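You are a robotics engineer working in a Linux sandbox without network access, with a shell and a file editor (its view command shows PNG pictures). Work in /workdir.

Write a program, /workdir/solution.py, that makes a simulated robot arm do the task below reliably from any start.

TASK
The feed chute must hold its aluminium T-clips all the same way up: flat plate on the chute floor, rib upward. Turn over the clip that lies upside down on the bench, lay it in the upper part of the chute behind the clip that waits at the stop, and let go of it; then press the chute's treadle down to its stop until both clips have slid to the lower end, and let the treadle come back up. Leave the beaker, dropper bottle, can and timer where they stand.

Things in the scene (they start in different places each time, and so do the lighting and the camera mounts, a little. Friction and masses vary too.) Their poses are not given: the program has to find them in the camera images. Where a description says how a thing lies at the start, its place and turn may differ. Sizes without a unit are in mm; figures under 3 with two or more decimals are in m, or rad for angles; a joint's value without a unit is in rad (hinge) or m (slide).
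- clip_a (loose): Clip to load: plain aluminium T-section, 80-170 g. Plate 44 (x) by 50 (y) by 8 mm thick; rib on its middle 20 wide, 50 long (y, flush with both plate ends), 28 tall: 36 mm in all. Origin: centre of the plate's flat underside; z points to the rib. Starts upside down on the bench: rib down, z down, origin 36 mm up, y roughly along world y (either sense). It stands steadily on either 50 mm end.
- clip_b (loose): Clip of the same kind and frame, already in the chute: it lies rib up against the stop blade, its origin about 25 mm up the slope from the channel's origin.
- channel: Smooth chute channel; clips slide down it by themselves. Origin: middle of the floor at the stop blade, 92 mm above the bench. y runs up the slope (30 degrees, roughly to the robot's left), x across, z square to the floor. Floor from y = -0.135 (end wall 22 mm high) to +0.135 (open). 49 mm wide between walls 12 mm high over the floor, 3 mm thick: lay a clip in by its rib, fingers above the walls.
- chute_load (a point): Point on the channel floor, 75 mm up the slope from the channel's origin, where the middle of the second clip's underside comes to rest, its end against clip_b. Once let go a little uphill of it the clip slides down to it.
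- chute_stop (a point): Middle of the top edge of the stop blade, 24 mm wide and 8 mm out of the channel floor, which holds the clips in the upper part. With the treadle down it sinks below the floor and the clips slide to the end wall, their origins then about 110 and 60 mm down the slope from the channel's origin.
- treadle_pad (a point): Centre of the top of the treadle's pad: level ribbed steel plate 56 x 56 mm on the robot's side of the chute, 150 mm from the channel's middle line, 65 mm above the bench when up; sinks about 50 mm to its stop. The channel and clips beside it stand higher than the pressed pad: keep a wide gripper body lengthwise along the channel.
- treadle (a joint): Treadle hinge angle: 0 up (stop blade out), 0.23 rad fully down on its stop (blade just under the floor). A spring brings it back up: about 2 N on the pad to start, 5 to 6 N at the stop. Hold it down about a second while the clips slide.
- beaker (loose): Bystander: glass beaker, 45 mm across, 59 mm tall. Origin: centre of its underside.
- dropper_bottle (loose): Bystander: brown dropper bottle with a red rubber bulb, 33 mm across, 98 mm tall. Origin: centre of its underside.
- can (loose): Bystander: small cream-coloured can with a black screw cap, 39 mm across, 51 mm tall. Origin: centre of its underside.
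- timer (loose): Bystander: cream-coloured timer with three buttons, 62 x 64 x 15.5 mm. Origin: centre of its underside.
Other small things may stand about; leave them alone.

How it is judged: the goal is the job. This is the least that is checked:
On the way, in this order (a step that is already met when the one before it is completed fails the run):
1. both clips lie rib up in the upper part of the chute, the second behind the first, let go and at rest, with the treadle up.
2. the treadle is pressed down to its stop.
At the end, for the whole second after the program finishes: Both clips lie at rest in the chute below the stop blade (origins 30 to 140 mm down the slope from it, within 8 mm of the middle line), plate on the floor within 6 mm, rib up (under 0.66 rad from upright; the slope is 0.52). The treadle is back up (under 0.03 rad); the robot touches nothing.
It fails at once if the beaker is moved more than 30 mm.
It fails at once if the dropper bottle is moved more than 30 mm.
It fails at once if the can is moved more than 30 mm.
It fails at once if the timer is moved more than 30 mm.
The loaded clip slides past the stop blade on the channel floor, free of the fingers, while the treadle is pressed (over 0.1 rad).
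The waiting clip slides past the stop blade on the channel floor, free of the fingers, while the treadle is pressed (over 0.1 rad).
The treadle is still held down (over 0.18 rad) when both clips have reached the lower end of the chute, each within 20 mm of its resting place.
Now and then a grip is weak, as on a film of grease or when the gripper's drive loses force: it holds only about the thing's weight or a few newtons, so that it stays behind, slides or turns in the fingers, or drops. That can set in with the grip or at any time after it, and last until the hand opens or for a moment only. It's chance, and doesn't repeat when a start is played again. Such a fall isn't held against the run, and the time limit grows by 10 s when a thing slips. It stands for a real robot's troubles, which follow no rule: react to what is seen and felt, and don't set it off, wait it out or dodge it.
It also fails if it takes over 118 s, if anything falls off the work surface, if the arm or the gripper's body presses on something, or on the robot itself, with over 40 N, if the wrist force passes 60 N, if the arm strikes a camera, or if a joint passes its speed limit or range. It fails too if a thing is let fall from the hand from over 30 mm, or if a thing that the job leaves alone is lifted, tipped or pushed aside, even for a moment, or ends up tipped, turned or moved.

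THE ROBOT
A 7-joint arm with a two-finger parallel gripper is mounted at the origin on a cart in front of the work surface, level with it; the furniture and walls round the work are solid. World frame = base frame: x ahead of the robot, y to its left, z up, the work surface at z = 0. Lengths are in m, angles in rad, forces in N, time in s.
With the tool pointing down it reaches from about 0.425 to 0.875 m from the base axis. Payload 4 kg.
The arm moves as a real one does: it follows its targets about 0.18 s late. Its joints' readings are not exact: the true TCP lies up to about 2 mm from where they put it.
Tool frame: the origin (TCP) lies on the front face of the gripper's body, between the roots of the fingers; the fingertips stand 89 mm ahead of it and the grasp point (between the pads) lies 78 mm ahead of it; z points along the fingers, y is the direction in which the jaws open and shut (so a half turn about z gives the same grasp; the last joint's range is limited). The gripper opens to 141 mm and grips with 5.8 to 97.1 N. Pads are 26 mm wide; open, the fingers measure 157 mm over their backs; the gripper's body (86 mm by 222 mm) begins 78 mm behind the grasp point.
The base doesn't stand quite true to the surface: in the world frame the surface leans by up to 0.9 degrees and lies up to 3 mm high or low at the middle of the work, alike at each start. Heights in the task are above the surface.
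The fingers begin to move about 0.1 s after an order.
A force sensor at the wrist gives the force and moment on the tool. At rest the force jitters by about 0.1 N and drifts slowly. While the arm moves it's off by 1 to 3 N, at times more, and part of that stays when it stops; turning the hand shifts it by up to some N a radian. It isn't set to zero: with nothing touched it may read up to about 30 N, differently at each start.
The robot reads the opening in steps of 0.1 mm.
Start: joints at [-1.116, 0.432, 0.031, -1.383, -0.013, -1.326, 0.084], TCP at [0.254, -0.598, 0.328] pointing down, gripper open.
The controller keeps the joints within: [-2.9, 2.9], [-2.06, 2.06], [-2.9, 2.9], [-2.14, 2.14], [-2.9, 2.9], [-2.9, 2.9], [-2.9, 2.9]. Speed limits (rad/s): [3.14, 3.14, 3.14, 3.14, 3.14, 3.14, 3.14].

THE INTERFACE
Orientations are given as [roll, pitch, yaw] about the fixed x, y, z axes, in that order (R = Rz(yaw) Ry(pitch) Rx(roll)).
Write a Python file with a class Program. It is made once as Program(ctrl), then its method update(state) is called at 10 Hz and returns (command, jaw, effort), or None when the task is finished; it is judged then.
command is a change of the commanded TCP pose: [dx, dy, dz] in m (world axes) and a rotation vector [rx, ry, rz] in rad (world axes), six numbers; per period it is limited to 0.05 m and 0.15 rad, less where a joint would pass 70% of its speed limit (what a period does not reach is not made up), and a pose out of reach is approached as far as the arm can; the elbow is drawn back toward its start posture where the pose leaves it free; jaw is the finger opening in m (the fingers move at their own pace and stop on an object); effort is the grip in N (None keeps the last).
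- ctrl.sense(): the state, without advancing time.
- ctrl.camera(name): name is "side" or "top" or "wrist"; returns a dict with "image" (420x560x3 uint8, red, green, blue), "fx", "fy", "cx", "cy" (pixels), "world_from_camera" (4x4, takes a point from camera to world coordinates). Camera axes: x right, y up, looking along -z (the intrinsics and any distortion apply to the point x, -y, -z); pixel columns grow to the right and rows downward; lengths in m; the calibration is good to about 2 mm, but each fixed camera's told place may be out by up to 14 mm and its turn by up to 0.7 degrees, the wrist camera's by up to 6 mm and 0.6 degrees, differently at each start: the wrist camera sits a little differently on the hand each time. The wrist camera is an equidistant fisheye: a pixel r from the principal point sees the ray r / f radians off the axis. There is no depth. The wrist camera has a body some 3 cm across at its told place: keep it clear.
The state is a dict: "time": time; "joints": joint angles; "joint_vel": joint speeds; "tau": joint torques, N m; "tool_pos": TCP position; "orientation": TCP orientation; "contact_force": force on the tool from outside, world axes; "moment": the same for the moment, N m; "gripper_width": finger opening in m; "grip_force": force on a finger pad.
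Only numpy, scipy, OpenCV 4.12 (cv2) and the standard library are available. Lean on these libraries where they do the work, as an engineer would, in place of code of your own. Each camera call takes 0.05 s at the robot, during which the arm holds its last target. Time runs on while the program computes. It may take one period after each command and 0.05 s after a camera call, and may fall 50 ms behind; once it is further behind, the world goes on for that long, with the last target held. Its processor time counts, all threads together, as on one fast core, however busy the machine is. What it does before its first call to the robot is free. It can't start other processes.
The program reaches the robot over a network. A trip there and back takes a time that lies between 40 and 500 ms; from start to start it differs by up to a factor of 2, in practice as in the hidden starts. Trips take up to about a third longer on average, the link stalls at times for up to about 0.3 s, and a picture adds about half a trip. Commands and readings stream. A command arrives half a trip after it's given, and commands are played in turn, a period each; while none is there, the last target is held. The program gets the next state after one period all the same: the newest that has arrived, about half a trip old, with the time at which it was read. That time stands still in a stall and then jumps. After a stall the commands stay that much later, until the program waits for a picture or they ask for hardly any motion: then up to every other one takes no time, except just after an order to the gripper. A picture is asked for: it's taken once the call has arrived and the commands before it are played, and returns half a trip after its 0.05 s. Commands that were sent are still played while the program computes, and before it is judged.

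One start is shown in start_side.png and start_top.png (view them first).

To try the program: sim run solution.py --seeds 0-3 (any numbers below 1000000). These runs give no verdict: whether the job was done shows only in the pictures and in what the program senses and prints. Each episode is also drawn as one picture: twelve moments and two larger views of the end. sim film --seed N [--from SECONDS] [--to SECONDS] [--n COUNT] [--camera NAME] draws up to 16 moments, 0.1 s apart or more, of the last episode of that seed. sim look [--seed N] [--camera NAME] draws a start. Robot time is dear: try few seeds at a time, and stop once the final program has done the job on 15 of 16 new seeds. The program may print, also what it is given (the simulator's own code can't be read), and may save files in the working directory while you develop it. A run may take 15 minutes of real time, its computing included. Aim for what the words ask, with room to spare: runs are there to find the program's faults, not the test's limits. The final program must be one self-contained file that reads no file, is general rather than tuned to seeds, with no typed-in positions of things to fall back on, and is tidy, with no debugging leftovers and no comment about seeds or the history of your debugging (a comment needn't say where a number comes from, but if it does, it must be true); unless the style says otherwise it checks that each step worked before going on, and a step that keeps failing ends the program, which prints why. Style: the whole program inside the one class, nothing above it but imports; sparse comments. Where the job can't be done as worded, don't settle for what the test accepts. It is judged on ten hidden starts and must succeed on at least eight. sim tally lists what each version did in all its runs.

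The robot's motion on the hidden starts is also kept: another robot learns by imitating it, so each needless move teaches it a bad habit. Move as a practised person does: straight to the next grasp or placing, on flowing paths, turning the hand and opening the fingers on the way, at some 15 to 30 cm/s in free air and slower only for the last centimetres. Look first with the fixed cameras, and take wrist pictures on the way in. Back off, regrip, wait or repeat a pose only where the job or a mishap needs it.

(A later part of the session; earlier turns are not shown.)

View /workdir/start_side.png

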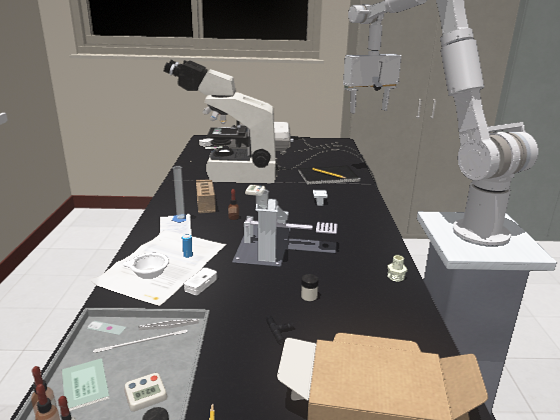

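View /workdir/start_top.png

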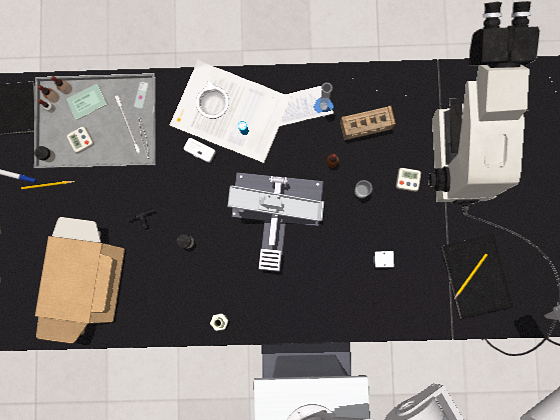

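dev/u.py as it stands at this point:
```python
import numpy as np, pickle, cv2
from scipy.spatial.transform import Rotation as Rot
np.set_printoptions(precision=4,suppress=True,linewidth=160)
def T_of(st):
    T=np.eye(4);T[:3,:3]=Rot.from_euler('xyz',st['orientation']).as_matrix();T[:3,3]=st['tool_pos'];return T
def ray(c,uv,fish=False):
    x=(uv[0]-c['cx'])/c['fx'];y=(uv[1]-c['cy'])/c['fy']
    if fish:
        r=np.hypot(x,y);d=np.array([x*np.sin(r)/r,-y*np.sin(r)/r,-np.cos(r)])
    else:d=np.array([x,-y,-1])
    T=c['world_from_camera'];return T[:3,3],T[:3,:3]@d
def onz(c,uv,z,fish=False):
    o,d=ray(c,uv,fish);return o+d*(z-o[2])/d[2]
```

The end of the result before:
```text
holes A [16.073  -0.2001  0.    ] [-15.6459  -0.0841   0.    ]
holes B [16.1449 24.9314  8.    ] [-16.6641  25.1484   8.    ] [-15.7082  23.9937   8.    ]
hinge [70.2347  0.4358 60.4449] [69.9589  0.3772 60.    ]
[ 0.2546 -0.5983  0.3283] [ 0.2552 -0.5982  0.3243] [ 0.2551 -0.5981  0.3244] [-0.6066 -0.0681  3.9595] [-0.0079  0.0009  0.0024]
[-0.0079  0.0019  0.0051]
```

```bash
cd /workdir; cat > solution.py <<'E'
import itertools
from types import SimpleNamespace

import cv2
import numpy as np
from scipy.interpolate import BSpline
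from scipy.ndimage import map_coordinates
from scipy.optimize import least_squares
from scipy.spatial.transform import Rotation


class Program:
    """Stands the clip on end, regrips it by the rib, lays it in the chute and works the treadle.

    Poses are 4x4 matrices. A "hand" is the pose of the grasp point: a tool frame moved to between the pads.
    Solids are stacks of convex blocks of eight corners each.
    """

    class Mishap(Exception):
        """The clip is not where it should be and has to be looked for."""

    class Failure(Exception):
        """The job cannot be finished."""

    PERIOD = 0.1
    SPEED, TURN_RATE, RAMP = 0.28, 1.2, 0.45
    GRIP = 20.0
    START_JOINTS = (-1.116, 0.432, 0.031, -1.383, -0.013, -1.326, 0.084)
    SHOULDER, UPPER_ARM, FOREARM, WRIST_OFFSET, WRIST_TO_PADS = 0.2428, 0.5132, 0.444, 0.0526, 0.3504
    UP = np.array([0.0, 0.0, 1.0])
    DOWN = np.array([[0.0, -1, 0], [-1, 0, 0], [0, 0, -1]])  # fingers down, jaws along x, camera toward -y
    EDGES = np.array([(i, i | bit) for i in range(8) for bit in (1, 2, 4) if not i & bit])
    FACES = np.array([[0, 1, 2, 3], [4, 5, 6, 7], [0, 1, 4, 5], [2, 3, 6, 7], [0, 2, 4, 6], [1, 3, 5, 7]])

    def __init__(self, ctrl):
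        cv2.setNumThreads(1)
        self.ctrl = ctrl
        self.build_models()
        self.state = None
        self.jaw = 0.141
        self.held = None
        self.bench_z = 0.0
        self.hand = self.forward(self.START_JOINTS)
        self.script = self.job()

    def update(self, state):
        self.state = state
        try:
            return next(self.script), self.jaw, self.GRIP
        except StopIteration:
            print("Done: both clips lie at the lower end and the treadle is up.")
        except self.Failure as why:
            print("Stopped:", why)
        return None

    # ---------------------------------------------------------------- the job

    def job(self):
        clip = self.survey()
        for _ in range(6):
            try:
                if clip is None:
                    clip = yield from self.search()
                    if clip is None:
                        break
                while not (yield from self.fetch(clip)):
                    clip = self.last_seen
                yield from self.load()
                break
            except self.Mishap as why:
                print("Recovering:", why)
                clip = None
        else:
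            raise self.Failure("the clip could not be loaded in six tries")
        yield from self.work_treadle()

    def fetch(self, clip):
        """Picks the clip up and turns it. Returns whether it is now held by the rib."""
        clip, grasp = self.choose_grasp(clip)
        hover = self.hover(clip @ grasp.pose)
        self.jaw = grasp.opening
        yield from self.travel(hover, leave=self.way_out(), arrive=0.3 * (hover - clip @ grasp.pose)[:3, 3])
        clip = self.inspect_clip(clip)
        goal = clip @ grasp.pose
        above = (self.hover(goal) - goal)[:3, 3]
        yield from self.move(self.shift(goal, 0.7 * above), self.shift(goal, 0.35 * above), goal, touch=0.04)
        yield from self.close(clip, grasp)
        if grasp.leads_to is None:
            return True

        site = self.choose_site(grasp)
        yield from self.travel(self.shift(site @ grasp.pose, 0.022 * self.UP), leave=0.045 * self.UP,
                               arrive=0.015 * self.UP)
        self.inspect_grip(self.look("wrist"))
        site, as_planned = self.landing(site)
        goal = site @ np.linalg.inv(self.held)
        yield from self.move(self.shift(goal, 0.01 * self.UP), goal, touch=0.015, feel=self.UP)
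        yield from self.release(grasp.opening)
        self.last_seen = site
        if not as_planned or grasp.leads_to != "end":
            return False

        rib = self.grasps[0]
        yield from self.move(site @ rib.pose)
        yield from self.close(site, rib)
        return True

    def load(self):
        """Lays the held clip in the channel just uphill of the waiting one and checks that it lies there."""
        yield from self.travel(self.over_channel(0.092, 0.036), leave=0.15 * self.UP, arrive=0.07 * self.UP)
        for last_try in (False, True):
            view = self.look("wrist")
            self.inspect_chute(view)
            normal = (self.chute @ self.slope)[:3, 2]
            goal = self.over_channel(0.084, 0.0005)
            gap = yield from self.move(self.over_channel(0.087, 0.026), self.over_channel(0.085, 0.016), goal,
                                       touch=0.015, feel=normal)
            if gap < 0.006 or last_try:
                break
            print("The clip touched down early; lining it up again.")
            yield from self.move(self.over_channel(0.092, 0.036))
        yield from self.release(0.034)
        yield from self.travel(self.lookout(), leave=0.07 * normal, jaw_after=0.0)
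        if not self.clips_at(self.look("wrist"), (0.025, 0.075)):
            raise self.Mishap("the clip does not lie behind the waiting one")

    def work_treadle(self):
        for _ in range(3):
            yield from self.press()
            view = self.look("wrist")
            if not self.clips_at(view, (-0.110, -0.060)):
                print("The clips have not both slid down.")
            elif self.agreement(view, self.put(self.chute, self.pad), self.gripper_in(view)) < 0.5:
                raise self.Failure("the treadle has not come back up")
            else:
                return
        raise self.Failure("the clips did not reach the lower end in three presses")

    def press(self):
        self.jaw = 0.0
        yield from self.move(self.shift(self.on_pad(0.0), 0.03 * self.UP), self.on_pad(0.0), self.on_pad(0.1),
                             self.on_pad(0.21), touch=0.02)
        yield from self.wait(5)
        for angle in np.arange(0.21, 0.27, 0.002):
            yield self.step_to(self.on_pad(angle))
            if self.state["contact_force"][2] - self.calm[2] > 14:
                break
        yield from self.wait(10)
        yield from self.move(self.on_pad(0.1), self.on_pad(-0.05), self.lookout())

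    def search(self):
        """Finds a lost clip on the bench. Returns None if it lies in its place in the chute after all."""
        raise self.Failure("lost")
        yield

    # ---------------------------------------------------------------- gripping and moving

    def close(self, clip, grasp):
        self.jaw = 0.0
        for _ in range(25):
            yield from self.wait(1)
            width = self.state["gripper_width"]
            if self.state["grip_force"] > 0.6 * self.GRIP and width < grasp.width + 0.003 or width < 0.005:
                break
        if abs(width - grasp.width) > 0.003:
            raise self.Mishap(f"the fingers closed to {1000 * width:.0f} mm, not {1000 * grasp.width:.0f} mm")
        self.held, self.held_width = np.linalg.inv(grasp.pose), width

    def release(self, opening):
        self.held, self.jaw = None, opening
        yield from self.wait(2)

    def wait(self, periods):
        for _ in range(periods):
            yield self.step_to(self.hand)

    def step_to(self, hand):
        if self.held is not None and self.state["gripper_width"] < self.held_width - 0.004:
            raise self.Mishap("the clip slipped out of the fingers")
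        was, now = self.hand @ self.pads_to_tcp, hand @ self.pads_to_tcp
        self.hand = hand
        return np.r_[now[:3, 3] - was[:3, 3], Rotation.from_matrix(now[:3, :3] @ was[:3, :3].T).as_rotvec()]

    def travel(self, goal, leave=(0, 0, 0), arrive=(0, 0, 0), jaw_after=None):
        """Moves through free air on the lowest arc that keeps clear of things."""
        ends = self.clearance(np.array([self.hand, goal]))
        best = None
        for lift in (0.0, 0.03, 0.06, 0.1, 0.15, 0.2):
            via = [self.shift(self.hand, leave + lift * self.UP), self.shift(goal, arrive + lift * self.UP), goal]
            hands = self.curve(via, np.linspace(0, 1, 21))
            away = np.linalg.norm(hands[:, None, :3, 3] - hands[[0, -1], :3, 3], axis=2)
            wanted = np.minimum(0.02, (ends - 0.003 + 0.2 * away).min(axis=1))
            short = (wanted - self.clearance(hands)).max()
            if best is None or short < best[0] - 0.001:
                best = short, via
            if short <= 0:
                break
        yield from self.move(*best[1], jaw_after=jaw_after)

    def move(self, *via, touch=None, feel=None, jaw_after=None):
        """Follows a smooth curve to the last pose, ending at speed `touch` if given.

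        With `feel`, stops on a push from that direction and returns how far short of the goal that was.
        """
        along = np.linspace(0, 1, 120) 
        hands = self.curve(via, along)
        length = np.linalg.norm(np.diff(hands[:, :3, 3], axis=0), axis=1)
        tcp_length = np.linalg.norm(np.diff((hands @ self.pads_to_tcp)[:, :3, 3], axis=0), axis=1)
        turns = Rotation.from_matrix(hands[:, :3, :3])
        least = np.maximum(np.maximum(length, tcp_length) / self.SPEED,
                           (turns[1:] * turns[:-1].inv()).magnitude() / self.TURN_RATE) + 1e-9
        done = np.cumsum(least) - least / 2
        spans = least / np.minimum(1, np.sqrt(2 * np.minimum(done, least.sum() - done) / self.RAMP))
        if touch:
            spans = np.maximum(spans, length / (touch + 3 * (length.sum() - np.cumsum(length))))
        clock = np.r_[0, np.cumsum(spans)]
        ticks = np.linspace(0, clock[-1], int(np.ceil(clock[-1] / self.PERIOD)) + 1)[1:]
        steps = list(self.curve(via, np.interp(ticks, clock, along)))
        if feel is not None:
            steps += [via[-1]] * 2
        self.calm = np.array(self.state["contact_force"])
        for hand in steps:
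            if jaw_after is not None and np.linalg.norm((hand - hands[0])[:3, 3]) > 0.07:
                self.jaw = jaw_after
            yield self.step_to(hand)
            push = self.state["contact_force"] - self.calm
            if feel is not None and push @ feel > 6:
                gap = (self.measured_hand() - via[-1])[:3, 3] @ feel
                yield self.step_to(self.shift(self.hand, feel * ((self.measured_hand() - self.hand)[:3, 3] @ feel)))
                return gap
            if np.linalg.norm(push) > 25:
                yield self.step_to(self.measured_hand())
                raise self.Mishap("the hand ran into something")
        return 0.0

    def curve(self, via, along):
        """Hands on a spline over position, lean and heading, so that the last joint stays within its range."""
        knots = []
        for hand in (self.hand, *via):
            lean = Rotation.align_vectors(hand[:3, 2], -self.UP)[0]
            heading = (lean.inv() * Rotation.from_matrix(hand[:3, :3] @ self.DOWN.T)).as_rotvec()[2]
            lowest = np.arctan2(hand[1, 3], hand[0, 3]) - np.pi / 2
            knots.append(np.r_[hand[:3, 3], lean.as_rotvec(), lowest + (heading - lowest) % (2 * np.pi)])
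        degree = min(2, len(via))
        breaks = np.r_[[0] * degree, np.linspace(0, 1, len(knots) - degree + 1), [1] * degree]
        path = BSpline(breaks, np.array(knots), degree)(along)
        hands = np.tile(np.eye(4), (len(path), 1, 1))
        hands[:, :3, 3] = path[:, :3]
        hands[:, :3, :3] = (Rotation.from_rotvec(path[:, 3:6])
                            * Rotation.from_rotvec(path[:, 6:] * self.UP)).as_matrix() @ self.DOWN
        return hands

    def measured_hand(self):
        turn = Rotation.from_euler("xyz", self.state["orientation"]).as_rotvec()
        return self.frame(self.state["tool_pos"], turn) @ np.linalg.inv(self.pads_to_tcp)

    # ---------------------------------------------------------------- planning

    def hover(self, hand):
        offset = hand[:3, :3] @ [-0.035, 0, -0.065]
        return self.shift(hand, [*offset[:2], max(offset[2], 0.065)])

    def way_out(self):
        return max(0.0, 0.1 - self.hand[2, 3]) * self.UP

    def over_channel(self, uphill, height):
        return self.chute @ self.slope @ self.frame((0, uphill, height)) @ np.linalg.inv(self.held)

    def on_pad(self, angle):
        """The hand, body along the channel, whose fingertips rest on the pad with the treadle at this angle."""
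        tips = self.put(self.frame((0.07, 0, 0.06), (0, -angle, 0)), np.array([-0.22, 0, 0.005]))
        tips[2] += 0.013 * np.tan(abs(angle))
        return self.chute @ self.frame(tips + 0.011 * self.UP, (0, 0, np.pi / 2)) @ self.downward

    def lookout(self):
        return self.shift(self.on_pad(0.0), self.chute[:3, :3] @ [0.045, 0, 0.08])

    def choose_grasp(self, clip):
        best = (np.inf, None, None)
        for grasp, twin in itertools.product(self.grasps, (clip, clip @ self.half_turn)):
            hand = twin @ grasp.pose
            if grasp.cost > best[0] or hand[2, 2] > -0.49:
                continue
            turn = Rotation.from_matrix(hand[:3, :3] @ self.DOWN.T).magnitude()
            cost = grasp.cost + 0.05 * turn + self.strain(np.array([hand, self.hover(hand)]), grasp.opening)
            best = min(best, (cost, twin, grasp), key=lambda option: option[0])
        if best[1] is None:
            raise self.Failure("the clip lies where no grasp reaches it")
        return best[1:]

    def choose_site(self, grasp):
        """The handiest free place near by to set the held clip down and take the next grasp."""
        following = next(g for g in self.grasps if g.starts_from == grasp.leads_to)
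        here, target = self.hand[:2, 3], self.chute[:2, 3]
        chute_yaw = np.arctan2(self.chute[1, 0], self.chute[0, 0])
        offsets = np.array(list(itertools.product(np.arange(-0.12, 0.121, 0.03), repeat=2)))
        places = here + offsets
        ways = np.linalg.norm(offsets, axis=1) + 0.5 * np.linalg.norm(places - target, axis=1)
        yaws = np.radians(np.arange(-45, 226, 15))
        sites = [self.resting(grasp.leads_to, (0, 0), chute_yaw + yaw) for yaw in yaws]
        turns = [Rotation.from_matrix((site @ grasp.pose)[:3, :3] @ self.hand[:3, :3].T).magnitude() for site in sites]
        costs = ways[:, None] + 0.06 * (np.abs(yaws) + turns)
        best = (np.inf, None)
        for i, j in zip(*np.unravel_index(np.argsort(costs, axis=None), costs.shape)):
            if costs[i, j] > best[0]:
                break
            site = self.shift(sites[j], [*places[i], 0])
            hands = site @ np.array([grasp.pose, following.pose])
            cost = costs[i, j] + self.strain(hands, grasp.opening)
            if cost < best[0]:
                best = (cost, site)
        if best[1] is None:
            raise self.Failure("there is no free place to set the clip down")
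        return best[1]

    def landing(self, site):
        """Where to set the clip down as it now sits in the fingers, and whether that is still as planned."""
        return site, True

    def strain(self, hands, opening):
        """Cost of a set of hand poses: infinite if out of reach or blocked, else rising near things."""
        if not self.reachable(hands).all():
            return np.inf
        room = self.clearance(hands, opening).min()
        return np.inf if room < 0.004 else 12 * max(0.0, 0.03 - room) + 40 * max(0.0, 0.012 - room)

    def clearance(self, hands, opening=None):
        """Least distance of the hand, the wrist and (without `opening`) a held clip from the things around."""
        width = opening or (self.jaw if self.held is None else self.held_width)
        points = np.r_[self.hull, self.finger_hull + np.sign(self.finger_hull) * [0, width / 2, 0, 0]]
        if self.held is not None and opening is None:
            points = np.r_[points, np.c_[self.put(self.held, self.clip.reshape(-1, 3)), np.zeros(16)]]
        world = (points[:, :3] @ hands[:, :3, :3].transpose(0, 2, 1) + hands[:, None, :3, 3]).reshape(-1, 3)
        cells = np.round(self.project(self.top, world * [1, 1, 0] - self.top_error)).astype(int)
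        beside = self.distances[:, np.clip(cells[:, 1], 0, 419), np.clip(cells[:, 0], 0, 559)]
        room = np.hypot(beside, np.maximum(world[:, 2] - self.heights[:, None], 0)).min(axis=0)
        normals, offsets = self.chute_planes
        outside = normals.reshape(-1, 3) @ self.put(np.linalg.inv(self.chute), world).T - offsets.reshape(-1, 1)
        room = np.minimum(room, outside.reshape(len(normals), 6, -1).max(axis=1).min(axis=0))
        room = room.reshape(len(hands), -1) - points[:, 3]
        lowest = (world[:, 2].reshape(len(hands), -1) - points[:, 3])[:, :len(self.hull) + len(self.finger_hull)]
        return np.where(lowest.min(axis=1) < self.bench_z + 0.002, 0.0, room.min(axis=1))

    def reachable(self, hands):
        """Whether the arm, elbow up, takes these poses with its elbow and wrist joints well within range."""
        ahead = hands[:, :3, 2]
        wrist = hands[:, :3, 3] - self.WRIST_TO_PADS * ahead - self.SHOULDER * self.UP
        axis = np.zeros_like(wrist)
        for _ in range(3):
            reach = wrist + self.WRIST_OFFSET * axis
            span = np.linalg.norm(reach, axis=1, keepdims=True)
            line = reach / span
            rise = self.UP - line * line[:, 2:]
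            cos = np.clip((self.UPPER_ARM ** 2 + span ** 2 - self.FOREARM ** 2) / (2 * self.UPPER_ARM * span), -1, 1)
            upper = cos * line + np.sqrt(1 - cos ** 2) * rise / np.linalg.norm(rise, axis=1, keepdims=True)
            fore = (reach - self.UPPER_ARM * upper) / self.FOREARM
            axis = np.cross(fore, ahead)
            axis /= np.linalg.norm(axis, axis=1, keepdims=True)
        elbow, bend, roll = np.arccos(np.clip([(upper * fore).sum(1), (fore * ahead).sum(1),
                                               (axis * -hands[:, :3, 1]).sum(1)], -1, 1))
        return (elbow > 0.4) & (elbow < 2.07) & (bend > 0.35) & (bend < 2.0) & (roll < 2.7)

    def forward(self, joints):
        links = [(0, 0, self.SHOULDER), (0, 0, 0), (0, 0.0726, self.UPPER_ARM), (0, 0, 0),
                 (0, -0.0678, self.FOREARM), (0, 0, 0), (0, -self.WRIST_OFFSET, self.WRIST_TO_PADS)]
        axes = np.array([(0, 0, 1), (0, 1, 0), (0, 0, 1), (0, -1, 0), (0, 0, 1), (0, -1, 0), (0, 0, 1)])
        pose = np.eye(4)
        for link, axis, angle in zip(links, axes, joints):
            pose = pose @ self.frame(link, axis * angle)
        return pose @ self.half_turn

    # ---------------------------------------------------------------- seeing the scene

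    def look(self, name):
        shot = self.ctrl.camera(name)
        self.state = self.ctrl.sense()
        gray = cv2.cvtColor(shot["image"], cv2.COLOR_RGB2GRAY).astype(np.float32)
        view = SimpleNamespace(rgb=shot["image"], gray=cv2.GaussianBlur(gray, (0, 0), 0.6), fisheye=name == "wrist",
                               focal=np.array([shot["fx"], shot["fy"]]), centre=np.array([shot["cx"], shot["cy"]]),
                               pose=np.array(shot["world_from_camera"]), width=self.state["gripper_width"])
        if view.fisheye and self.mounts:
            view.hand = view.pose @ np.linalg.inv(self.mounts["told"])
            view.pose = view.hand @ self.mounts["true"]
        return view

    def survey(self):
        """Finds the chute, the clip and everything else that stands on the bench in the top picture."""
        self.mounts, self.top_error = None, np.zeros(3)
        self.top = top = self.look("top")
        camera = self.look("wrist").pose
        told = np.linalg.inv(self.measured_hand()) @ camera
        self.mounts = {"told": told, "true": told}
        self.chute = self.find_chute(top)
        found = self.find_clip(top, ["rib down"], np.radians(np.arange(-45, 46, 15)))
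        if found is None:
            raise self.Failure("the clip was not found on the bench")
        self.map_things(top, self.put(found, self.clip))
        return found

    def find_chute(self, top):
        small = cv2.resize(top.gray, None, fx=0.5, fy=0.5, interpolation=cv2.INTER_AREA)
        middle = self.on_level(top, top.centre, 0.08) * [1, 1, 0]
        best = (-1, None)
        for yaw in np.radians(np.arange(-30, 31, 6)):
            pose = self.frame(middle, yaw * self.UP)
            sketch = (30 + 60 * self.silhouette(top, self.put(pose, self.base))
                      + 130 * self.silhouette(top, self.put(pose, self.chute_parts))).astype(np.uint8)
            x, y, w, h = cv2.boundingRect((sketch > 30).astype(np.uint8))
            sketch = cv2.resize(sketch[y - 4:y + h + 4, x - 4:x + w + 4].astype(np.float32), None, fx=0.5, fy=0.5,
                                interpolation=cv2.INTER_AREA)
            _, score, _, corner = cv2.minMaxLoc(cv2.matchTemplate(small, sketch, cv2.TM_CCOEFF_NORMED))
            place = self.on_level(top, top.centre + 2 * np.array(corner) - (x - 4, y - 4), 0.08) * [1, 1, 0]
            best = max(best, (score, self.frame(place, yaw * self.UP)), key=lambda option: option[0])
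        pose, _ = self.slide(top, self.chute_parts, best[1], self.nothing, 0.012, 0.003)
        pose = self.fit(top, self.chute_parts, pose, self.nothing, pose, (0.02, 0.02, 0, 0, 0, 0.1), (3, 2, 1.5))
        if self.agreement(top, self.put(pose, self.chute_parts), self.nothing) < 0.5:
            raise self.Failure("the chute was not found")
        return pose

    def find_clip(self, view, rests, yaws):
        """Tries the clip's outline, lying in each of these ways, on every bright patch of about its size."""
        others = np.r_[self.put(self.chute, self.chute_parts), self.gripper_in(view)]
        bright = (view.gray > 95) & ~self.silhouette(view, others, grow=4)
        bright = cv2.morphologyEx(bright.astype(np.uint8), cv2.MORPH_OPEN, np.ones((5, 5), np.uint8))
        _, _, stats, centres = cv2.connectedComponentsWithStats(bright)
        best = (0.7, None)
        for area, centre in zip(stats[1:, cv2.CC_STAT_AREA], centres[1:]):
            place = self.on_level(view, centre, 0.024)
            scale = np.linalg.norm(place - view.pose[:3, 3]) / view.focal[0]
            if not (0.0006 < area * scale ** 2 < 0.0036 and 0.35 < np.hypot(*place[:2]) < 0.9 and place[0] > 0.25):
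                continue
            for rest in rests:
                tries = [self.slide(view, self.clip, self.resting(rest, place[:2], yaw), others, 0.009, 0.003)
                         for yaw in yaws]
                pose = self.fit_on_bench(view, max(tries, key=lambda option: option[1])[0], others)
                best = max(best, (self.clip_score(view, pose, others), pose), key=lambda option: option[0])
        return best[1]

    def map_things(self, top, clip):
        """Distance maps, in the top picture, to the low, the bottle-high and the tall things on the bench."""
        value = cv2.GaussianBlur(top.rgb.max(axis=2), (3, 3), 0)
        _, labels, stats, _ = cv2.connectedComponentsWithStats((value < 80).astype(np.uint8))
        dark = (labels == 1 + np.argmax(stats[1:, cv2.CC_STAT_AREA])).astype(np.uint8)
        bench = cv2.fillConvexPoly(np.zeros_like(dark), cv2.convexHull(cv2.findNonZero(dark)), 1)
        ground = cv2.medianBlur(np.where(value < 80, value, np.median(value[dark > 0])).astype(np.uint8), 51)
        known = self.silhouette(top, np.r_[clip, self.put(self.chute, np.r_[self.chute_parts, self.base])], grow=2)
        things = (value > ground + 14) & (cv2.erode(bench, np.ones((15, 15))) > 0) & ~known
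        things = cv2.morphologyEx(things.astype(np.uint8), cv2.MORPH_OPEN, np.ones((3, 3), np.uint8))
        count, labels, stats, _ = cv2.connectedComponentsWithStats(things)
        scale = top.pose[2, 3] / top.focal[0]
        areas = stats[:, cv2.CC_STAT_AREA] * scale ** 2
        red = np.bincount(labels[top.rgb[..., 0] > 2.0 * top.rgb[..., 2] + 10], minlength=count)
        tall = (areas > 0.015)[labels] & (things > 0)
        bottles = (red > 0.25 * stats[:, cv2.CC_STAT_AREA])[labels] & (things > 0)
        self.heights = np.array([0.06, 0.1, 0.42])
        margins = np.array([0.0, 0.0, 0.02])  # black knobs of big things do not show against the bench
        self.distances = np.array([
            np.maximum(scale * cv2.distanceTransform((~mask).astype(np.uint8), cv2.DIST_L2, 5) - margin, 0)
            for mask, margin in zip((things > 0, bottles, tall), margins)])

    def inspect_clip(self, clip):
        """Calibrates the wrist camera on the fingers and measures the clip from close by."""
        view = self.look("wrist")
        scene = self.put(self.chute, np.r_[self.chute_parts, self.base])
        first = self.mounts["true"] is self.mounts["told"]
        if first:
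            self.calibrate(view)
        others = np.r_[scene, self.gripper_in(view)]
        pose, _ = self.slide(view, self.clip, clip, others, 0.04, 0.0025)
        pose = self.fit_on_bench(view, pose, others)
        if self.clip_score(view, pose, others) < 0.6:
            raise self.Mishap("the clip does not lie as expected")
        self.bench_z = self.put(pose, self.clip)[..., 2].min()
        if first:
            self.top_error = (pose - clip)[:3, 3] * [1, 1, 0]
            self.chute = self.shift(self.chute, self.top_error + self.bench_z * self.UP)
        return pose

    def calibrate(self, view):
        fingers, slides = self.gripper(view.width)
        seen = self.fit(view, fingers, view.hand, self.put(view.hand, slides), view.pose,
                        (0.003, 0.003, 0.003, 0.005, 0.005, 0.005), (14, 7, 3, 2))
        self.mounts["true"] = np.linalg.inv(seen) @ view.pose
        view.pose = view.hand @ self.mounts["true"]

    def inspect_grip(self, view):
        """Measures how the clip sits in the fingers."""
        others = np.r_[self.put(self.chute, np.r_[self.chute_parts, self.base]), self.gripper_in(view)]
        pose = self.fit(view, self.clip, view.hand @ self.held, others, view.hand,
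                        (0.003, 0.0005, 0.003, 0, 0.05, 0), (6, 3, 2))
        self.held = np.linalg.inv(view.hand) @ pose

    def inspect_chute(self, view):
        others = np.r_[self.gripper_in(view), self.put(view.hand @ self.held, self.clip)]
        pose, _ = self.slide(view, self.chute_parts, self.chute, others, 0.012, 0.002)
        self.chute = self.fit(view, self.chute_parts, pose, others, pose, (0.01, 0.01, 0.003, 0.008, 0.008, 0.03),
                              (5, 3, 2))
        if self.agreement(view, self.put(self.chute, self.chute_parts), others) < 0.5:
            raise self.Failure("the chute could not be measured from close by")

    def clips_at(self, view, places):
        """Whether clips lie flat in the channel at these distances up the slope, going by their holes."""
        return True

    def clip_score(self, view, pose, others):
        return self.agreement(view, self.put(pose, self.clip), others)

    def fit_on_bench(self, view, pose, others):
        level = self.frame(self.put(pose, self.clip_middle))
        return self.fit(view, self.clip, pose, others, level, (0.02, 0.02, 0.002 * view.fisheye, 0, 0, 0.2),
                        (5, 3, 2) if view.fisheye else (2, 1.5, 1.5))

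    # ---------------------------------------------------------------- fitting outlines to a picture

    def slide(self, view, solid, pose, others, span, step):
        """Shifts a pose over the bench to where its outline meets the most edges."""
        points, _, normals = self.outline(view, self.put(pose, solid), others, spacing=4)
        if len(points) < 6:
            return pose, 0.0
        steps = np.arange(-span, span + step / 2, step)
        shifts = np.array(list(itertools.product(steps, steps, [0])))
        pixels = self.project(view, points + shifts[:, None])
        across = normals * (0.5 + 0.7 * step * view.focal[0] / np.linalg.norm(points[0] - view.pose[:3, 3]))
        inner, outer = self.sample(view, pixels - across), self.sample(view, pixels + across)
        scores = np.clip((inner - outer) / (inner + outer + 60), -0.1, 0.35).mean(axis=1)
        return self.shift(pose, shifts[np.argmax(scores)]), scores.max()

    def fit(self, view, solid, pose, others, about, spreads, reaches):
        """Refines a pose; it may move and turn along the axes of `about` by roughly `spreads`."""
        spreads, local = np.array(spreads), np.linalg.inv(about) @ pose

        def moved(x):
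            return about @ self.frame(*(x * spreads).reshape(2, 3)) @ local

        x = np.zeros(6)
        for reach in reaches:
            points, pixels, normals = self.outline(view, self.put(moved(x), solid), others)
            if len(points) < 6:
                break
            offsets, weights = self.find_edges(view, pixels, normals, reach)
            targets = pixels + offsets[:, None] * normals
            points = self.put(np.linalg.inv(moved(x)), points)

            def misfit(x):
                gaps = ((self.project(view, self.put(moved(x), points)) - targets) * normals).sum(axis=1)
                return np.r_[weights * gaps, 0.5 * x]

            x = least_squares(misfit, x, loss="soft_l1" if reach > 3 else "cauchy", f_scale=0.7, max_nfev=6).x
        return moved(x)

    def agreement(self, view, solid, others):
        """The share of a solid's outline that lies on an edge of the picture."""
        _, pixels, normals = self.outline(view, solid, others)
        if len(pixels) < 6:
            return 0.0
        offsets, weights = self.find_edges(view, pixels, normals, 2)
        return np.mean(weights * np.clip(1.6 - np.abs(offsets), 0, 1))

    def outline(self, view, solid, others, spacing=3):
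        """Points, pixels and outward normals of the solid's outline, where no other solid is before or behind."""
        ends = solid[:, self.EDGES].reshape(-1, 2, 3)
        lengths = np.linalg.norm(np.diff(self.project(view, ends), axis=1)[:, 0], axis=1)
        counts = np.clip(lengths // spacing, 1, 60).astype(int)
        edge = np.repeat(np.arange(len(ends)), counts)
        share = (np.arange(len(edge)) - (np.cumsum(counts) - counts)[edge] + 0.5) / counts[edge]
        along = ends[edge, 1] - ends[edge, 0]
        points, eye = ends[edge, 0] + share[:, None] * along, view.pose[:3, 3]
        side = np.cross(along, points - eye)
        side *= (np.linalg.norm(points - eye, axis=1) / np.linalg.norm(side, axis=1) / view.focal[0])[:, None]
        left, right = np.isfinite(self.cast(eye, np.r_[points - side / 20, points + side / 20], solid)).reshape(2, -1)
        side[right] *= -1
        points, side, along = points[left != right], side[left != right], along[left != right]
        pixels = self.project(view, points)
        keep = ((pixels > 6) & (pixels < (553, 413))).all(axis=1)
        keep &= np.isinf(self.cast(eye, points + 2.5 * side, np.r_[solid, others]))
        keep &= self.cast(eye, points - 1.5 * side, solid) < self.cast(eye, points - 1.5 * side, others)
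        normals = (self.project(view, points + 1e-3 * along) - pixels)[:, ::-1] * [1, -1]
        normals *= np.sign(((self.project(view, points + side) - pixels) * normals).sum(axis=1, keepdims=True))
        normals /= np.linalg.norm(normals, axis=1, keepdims=True) + 1e-12
        return points[keep], pixels[keep], normals[keep]

    def find_edges(self, view, pixels, normals, reach):
        """Offset along each normal to the best bright-to-dark step, and how clear that step is."""
        steps = np.arange(-reach - 1, reach + 1.1, 0.5)
        gray = self.sample(view, pixels[:, None] + steps[:, None] * normals[:, None])
        drop, steps = gray[:, :-2] - gray[:, 2:], steps[1:-1]
        contrast = drop / (gray[:, :-2] + gray[:, 2:] + 60)
        rows = np.arange(len(pixels))
        peak = 1 + np.argmax((contrast * np.exp(-0.5 * (steps / reach) ** 2))[:, 1:-1], axis=1)
        peak = np.clip(peak - 1 + np.argmax([drop[rows, peak + k] for k in (-1, 0, 1)], axis=0), 1, len(steps) - 2)
        before, top, after = (drop[rows, peak + k] for k in (-1, 0, 1))
        fraction = np.clip(0.5 * (before - after) / np.minimum(before - 2 * top + after, -1e-6), -1, 1)
        return steps[peak] + 0.5 * fraction, np.clip((contrast[rows, peak] - 0.015) / 0.1, 0, 1)

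    def cast(self, eye, points, solid):
        """Where the rays from the eye through the points enter the solid (1 at the point, inf for a miss)."""
        if not len(solid):
            return np.full(len(points), np.inf)
        normals, offsets = self.planes(solid)
        rate = (normals.reshape(-1, 3) @ (points - eye).T).reshape(len(solid), 6, -1) + 1e-20
        cut = (offsets - normals @ eye)[..., None] / rate
        near, far = np.where(rate < 0, cut, 0).max(axis=1), np.where(rate < 0, np.inf, cut).min(axis=1)
        return np.where(near < far, near, np.inf).min(axis=0)

    def planes(self, solid):
        faces = solid[:, self.FACES]
        middles = faces.mean(axis=2)
        normals = np.cross(faces[:, :, 3] - faces[:, :, 0], faces[:, :, 2] - faces[:, :, 1])
        normals *= np.sign(((middles - solid.mean(axis=1)[:, None]) * normals).sum(axis=2, keepdims=True))
        normals /= np.linalg.norm(normals, axis=2, keepdims=True)
        return normals, (normals * middles).sum(axis=2)

    def silhouette(self, view, solid, grow=0):
        mask = np.zeros(view.gray.shape, np.uint8)
        for corners in self.project(view, solid):
            cv2.fillConvexPoly(mask, cv2.convexHull(np.round(corners).astype(np.int32)), 1)
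        return cv2.dilate(mask, np.ones((2 * grow + 1,) * 2, np.uint8)) > 0

    @staticmethod
    def sample(view, pixels):
        return map_coordinates(view.gray, [pixels[..., 1], pixels[..., 0]], order=1, mode="nearest")

    @staticmethod
    def project(view, points):
        local = (points - view.pose[:3, 3]) @ view.pose[:3, :3] * [1, -1, -1]
        if not view.fisheye:
            return view.centre + view.focal * local[..., :2] / local[..., 2:]
        radius = np.hypot(local[..., :1], local[..., 1:2]) + 1e-12
        return view.centre + view.focal * local[..., :2] * np.arctan2(radius, local[..., 2:]) / radius

    @staticmethod
    def on_level(view, pixel, height):
        x, y = (pixel - view.centre) / view.focal
        radius = np.hypot(x, y) + 1e-12
        ray = view.pose[:3, :3] @ [x, -y, -radius / np.tan(radius) if view.fisheye else -1]
        return view.pose[:3, 3] + ray * (height - view.pose[2, 3]) / ray[2]

    # ---------------------------------------------------------------- shapes

    def build_models(self):
        box, frame = self.box, self.frame
        self.nothing = np.empty((0, 8, 3))
        self.half_turn = frame(turn=np.pi * self.UP)
        self.pads_to_tcp = frame((0, 0, -0.078))
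        self.downward = frame(turn=Rotation.from_matrix(self.DOWN).as_rotvec())

        self.clip = np.array([box((-22, 22), (-25, 25), (0, 8)), box((-10, 10), (-25, 25), (8, 36))])
        self.clip_middle = np.array([0, 0, 0.018])
        self.rests = {"rib up": (0, 0, 0), "end": (np.pi / 2, 0, 0), "rib down": (np.pi, 0, 0),
                      "side": (0, np.pi / 2 + np.arctan2(12, 28), 0)}

        # The chute's frame lies on the bench under the channel's origin.
        self.slope = frame((0, 0, 0.092), (np.pi / 6, 0, 0))
        channel = self.put(self.slope, np.array([box((-27.5, 27.5), (-135, 135), (-4, 12)),
                                                 box((-27.5, 27.5), (-138, -135), (-4, 22))]))
        self.pad = np.array([box((-178, -122), (-28, 28), (62, 65))])
        self.chute_parts = np.r_[channel, self.pad, [box((-110, 64), (-7, 7), (55, 65))]]
        self.base = np.array([box((-40, 90), (-125, 125), (0, 5)), box((-170, -40), (-27, 27), (0, 5))])
        waiting = self.put(self.slope, box((-22, 22), (0, 50), (0, 36)))
        under = channel[0].copy()
        under[::2, 2] = 0
        posts = [box((-178, 80), (-28, 28), (0, 70))]
        self.chute_planes = self.planes(np.r_[channel, self.base, [waiting, under], posts])

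        # Points (x, y, z, radius) that cover the gripper's body, its camera, the wrist and the fingers.
        body = [(x, y, z, 0) for y in np.linspace(-111, 111, 11) for x, z in
                ((-30, -78), (0, -78), (30, -78), (-60, -78), (-60, -110), (30, -140), (30, -206), (-30, -206))]
        wrist = [(76, -23, -184, 22), (0, 0, -230, 30), (0, 0, -270, 30), (0, 0, -350, 100)]
        self.hull = np.array(body + wrist) / 1000
        self.finger_hull = np.array([(x, side * y, z, 0) for x in (-13, 13) for side in (-1, 1)
                                     for y, z in ((8, 11), (10, -15), (12, -40), (14, -60))]) / 1000

        def grasp(starts_from, leads_to, width, point, turn, cost):
            pose = frame(np.array(point) / 1000) @ turn @ self.downward
            return SimpleNamespace(starts_from=starts_from, leads_to=leads_to, pose=pose, cost=cost,
                                   width=width / 1000, opening=(max(width, 44) + 22) / 1000)

        self.grasps = []
        for rank, angle in enumerate(np.radians([45, 60, 30, 75, 10])):
            height = 14.5 + 11 * np.cos(angle) + 13 * np.sin(angle)
            self.grasps.append(grasp("end", None, 20, (0, 11 * np.sin(angle), height), frame(turn=(-angle, 0, 0)),
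                                     0.08 * rank))
        for angle, cost in ((135, 1.0), (143, 1.1), (127, 1.1)):
            self.grasps.append(grasp("rib down", "end", 44, (0, 4, 7), frame(turn=(-np.radians(angle), 0, 0)), cost))
        for sense in (-1, 1):
            turn = frame(turn=(0, -np.radians(150), 0)) @ frame(turn=sense * np.pi / 2 * self.UP)
            self.grasps.append(grasp("side", "rib down", 50, (-6, 0, 12), turn, 2.0))

    def gripper(self, width):
        """Fingers and body, whose outline is exact, and the finger slides, which only hide things."""
        half = 500 * width
        finger = self.box((-13, 13), (half + 3, half + 8), (-60, 11))
        finger[[2, 6], 1] += 0.004
        pad = self.box((-13, 13), (half, half + 3), (-42, 7.5))
        slide = self.box((-14, 16), (half + 3, half + 55), (-95, -57))
        mirror = [1, -1, 1]
        body = self.box((-27, 25), (-111, 111), (-206, -95.5))
        return np.array([finger, finger * mirror, pad, pad * mirror, body]), np.array([slide, slide * mirror])

    def gripper_in(self, view):
        return self.put(view.hand, np.concatenate(self.gripper(view.width))) if view.fisheye else self.nothing

    def resting(self, rest, place, yaw):
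        pose = self.frame(turn=yaw * self.UP) @ self.frame(turn=self.rests[rest])
        middle, lowest = self.put(pose, self.clip_middle), self.put(pose, self.clip)[..., 2].min()
        return self.shift(pose, [*(place - middle[:2]), self.bench_z - lowest])

    @staticmethod
    def box(x, y, z):
        """The corners of a block whose ranges are given in mm."""
        return np.array(list(itertools.product(x, y, z)), float) / 1000

    @staticmethod
    def frame(position=(0, 0, 0), turn=(0, 0, 0)):
        pose = np.eye(4)
        pose[:3, :3], pose[:3, 3] = cv2.Rodrigues(np.array(turn, float))[0], position
        return pose

    @staticmethod
    def shift(pose, offset):
        pose = pose.copy()
        pose[:3, 3] += offset
        return pose

    @staticmethod
    def put(pose, points):
        return points @ pose[:3, :3].T + pose[:3, 3]
E
cat > dev/off.py <<'E'
import sys;sys.path.insert(0,'/workdir');sys.path.insert(0,'/workdir/dev')
from u import *
import time,os
from solution import Program
d0=pickle.load(open('/workdir/dev/p0.pkl','rb'))
class Fake:
    def __init__(s,img=None): s.img=img
    def sense(s): return d0['state']
    def camera(s,n):
        c=dict(d0[n])
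        if n=='top' and s.img is not None:c['image']=s.img
        return c
def yaw(T): return np.degrees(np.arctan2(T[1,0],T[0,0]))
def dots(p,v,im,solid,others,k,col=(0,0,255)):
    for q in p.outline(v,solid,others)[1]: cv2.circle(im,tuple(np.round((q*k+(k-1)/2)*16).astype(int)),14,col,-1,cv2.LINE_AA,4)
def plan(seed,draw=None):
    p=Program(Fake(cv2.imread(f'/workdir/dev/top_{seed}.png')[...,::-1].copy()));p.state=d0['state']
    t=time.process_time();clip=p.survey();t1=time.process_time()
    c,g=p.choose_grasp(clip);t2=time.process_time()
    p.hand=c@g.pose;room=p.clearance(p.hand[None],g.opening)[0];p.held=np.linalg.inv(g.pose);p.held_width=.044
    site=p.choose_site(g);t3=time.process_time()
    gi=[i for i,x in enumerate(p.grasps) if x is g][0]
    print(seed,'chute',p.chute[:2,3],round(yaw(p.chute),1),'ag %.2f'%p.agreement(p.top,p.put(p.chute,p.chute_parts),p.nothing),'clip',clip[:2,3],round(yaw(clip),1),'%.2f'%p.clip_score(p.top,clip,p.nothing),'g',gi,round(yaw(c)),'room %.3f'%room,'site',site[:2,3]-clip[:2,3],round(yaw(site)),p.clearance(site@np.array([g.pose,p.grasps[0].pose]),.066),'pad',p.reachable(np.array([p.on_pad(.24)])),'t %.2f %.2f %.2f'%(t1-t,t2-t1,t3-t2))
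    im=p.top.rgb[...,::-1].copy()
    for m,col in zip(p.distances,[(0,255,0),(255,0,255),(255,0,0)]): im[m<=0]=im[m<=0]//2+np.array(col)//2
    for h,col in ((c@g.pose,(0,0,255)),(site@g.pose,(0,255,255)),(site@p.grasps[0].pose,(255,255,0))):
        for q in p.project(p.top,p.put(h,p.hull[:,:3])*[1,1,0]): cv2.circle(im,tuple(np.round(q).astype(int)),0,col,-1)
    return im
if __name__=='__main__':
    a,b=int(sys.argv[1]),int(sys.argv[2]);im=[plan(s) for s in range(a,b)]
    cv2.imwrite('/workdir/dev/m.png',np.vstack([np.hstack(im[i*3:i*3+3]) for i in range(min(4,len(im)//3))]))
E
OMP_NUM_THREADS=1 python3 dev/off.py 0 12
```

View /workdir/dev/m.png

```text
0 chute [0.6122 0.1036] -11.9 ag 0.96 clip [ 0.5258 -0.1305] -26.8 1.00 g 5 -27 room 0.020 site [-0.0581  0.014 ] -12 [0.02   0.0441] pad [ True] t 1.68 0.01 0.27
1 chute [0.6096 0.0615] 11.3 ag 0.97 clip [ 0.5723 -0.186 ] 26.5 0.98 g 9 27 room 0.057 site [-0.0954  0.0273] 86 [0.0782 0.    ] pad [False] t 1.07 0.01 0.35
2 chute [0.6433 0.1261] -8.0 ag 0.92 clip [ 0.5623 -0.1183] -10.1 1.00 g 6 -10 room 0.018 site [-0.0282 -0.0761] -8 [0.0218 0.0162] pad [ True] t 1.13 0.01 0.66
3 chute [0.6039 0.0865] 2.5 ag 0.91 clip [ 0.4389 -0.188 ] -8.2 0.94 g 6 -8 room 0.010 site [ 0.0555 -0.0215] 167 [0.0385 0.027 ] pad [False] t 0.93 0.00 0.42
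4 chute [0.6451 0.067 ] -8.5 ag 0.96 clip [ 0.5927 -0.1591] 11.8 0.94 g 6 -168 room 0.027 site [-0.132  -0.0402] 141 [0.0401 0.0272] pad [ True] t 0.99 0.01 0.80
5 chute [0.5987 0.1116] -4.4 ag 0.90 clip [ 0.4367 -0.1839] -26.1 0.91 g 5 154 room 0.041 site [ 0.0558 -0.0134] 161 [0.0243 0.0307] pad [False] t 1.07 0.01 0.43
6 chute [0.6087 0.2075] -4.3 ag 0.94 clip [ 0.4874 -0.1912] 34.3 0.93 g 8 -146 room 0.044 site [0.005  0.0934] 86 [0.0321 0.    ] pad [ True] t 0.87 0.01 0.29
7 chute [0.608  0.2797] -5.4 ag 0.95 clip [ 0.5649 -0.2245] -18.8 0.94 g 5 161 room 0.015 site [-0.057   0.0517] -5 [0.0476 0.0308] pad [ True] t 0.75 0.01 0.04
8 chute [0.6175 0.2313] 7.5 ag 0.95 clip [ 0.4151 -0.2642] -26.5 0.91 g 5 154 room 0.039 site [0.0941 0.0814] -8 [0.0464 0.0281] pad [ True] t 0.79 0.01 0.14
9 chute [0.5857 0.1969] 5.0 ag 0.95 clip [ 0.5168 -0.262 ] -42.0 0.92 g 6 138 room 0.013 site [0.0103 0.0793] -25 [0.0219 0.0275] pad [ True] t 0.79 0.01 0.35
10 chute [0.6191 0.0883] -6.6 ag 0.85 clip [ 0.433  -0.1822] -33.6 0.90 g 5 146 room 0.040 site [0.0943 0.0212] -7 [0.0265 0.0207] pad [ True] t 0.67 0.01 0.37
11 chute [0.6447 0.0465] -11.9 ag 0.90 clip [ 0.5817 -0.1795] -14.8 1.00 g 6 165 room 0.009 site [-0.1227  0.0463] 168 [0.0424 0.0171] pad [ True] t 0.82 0.01 0.70
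```

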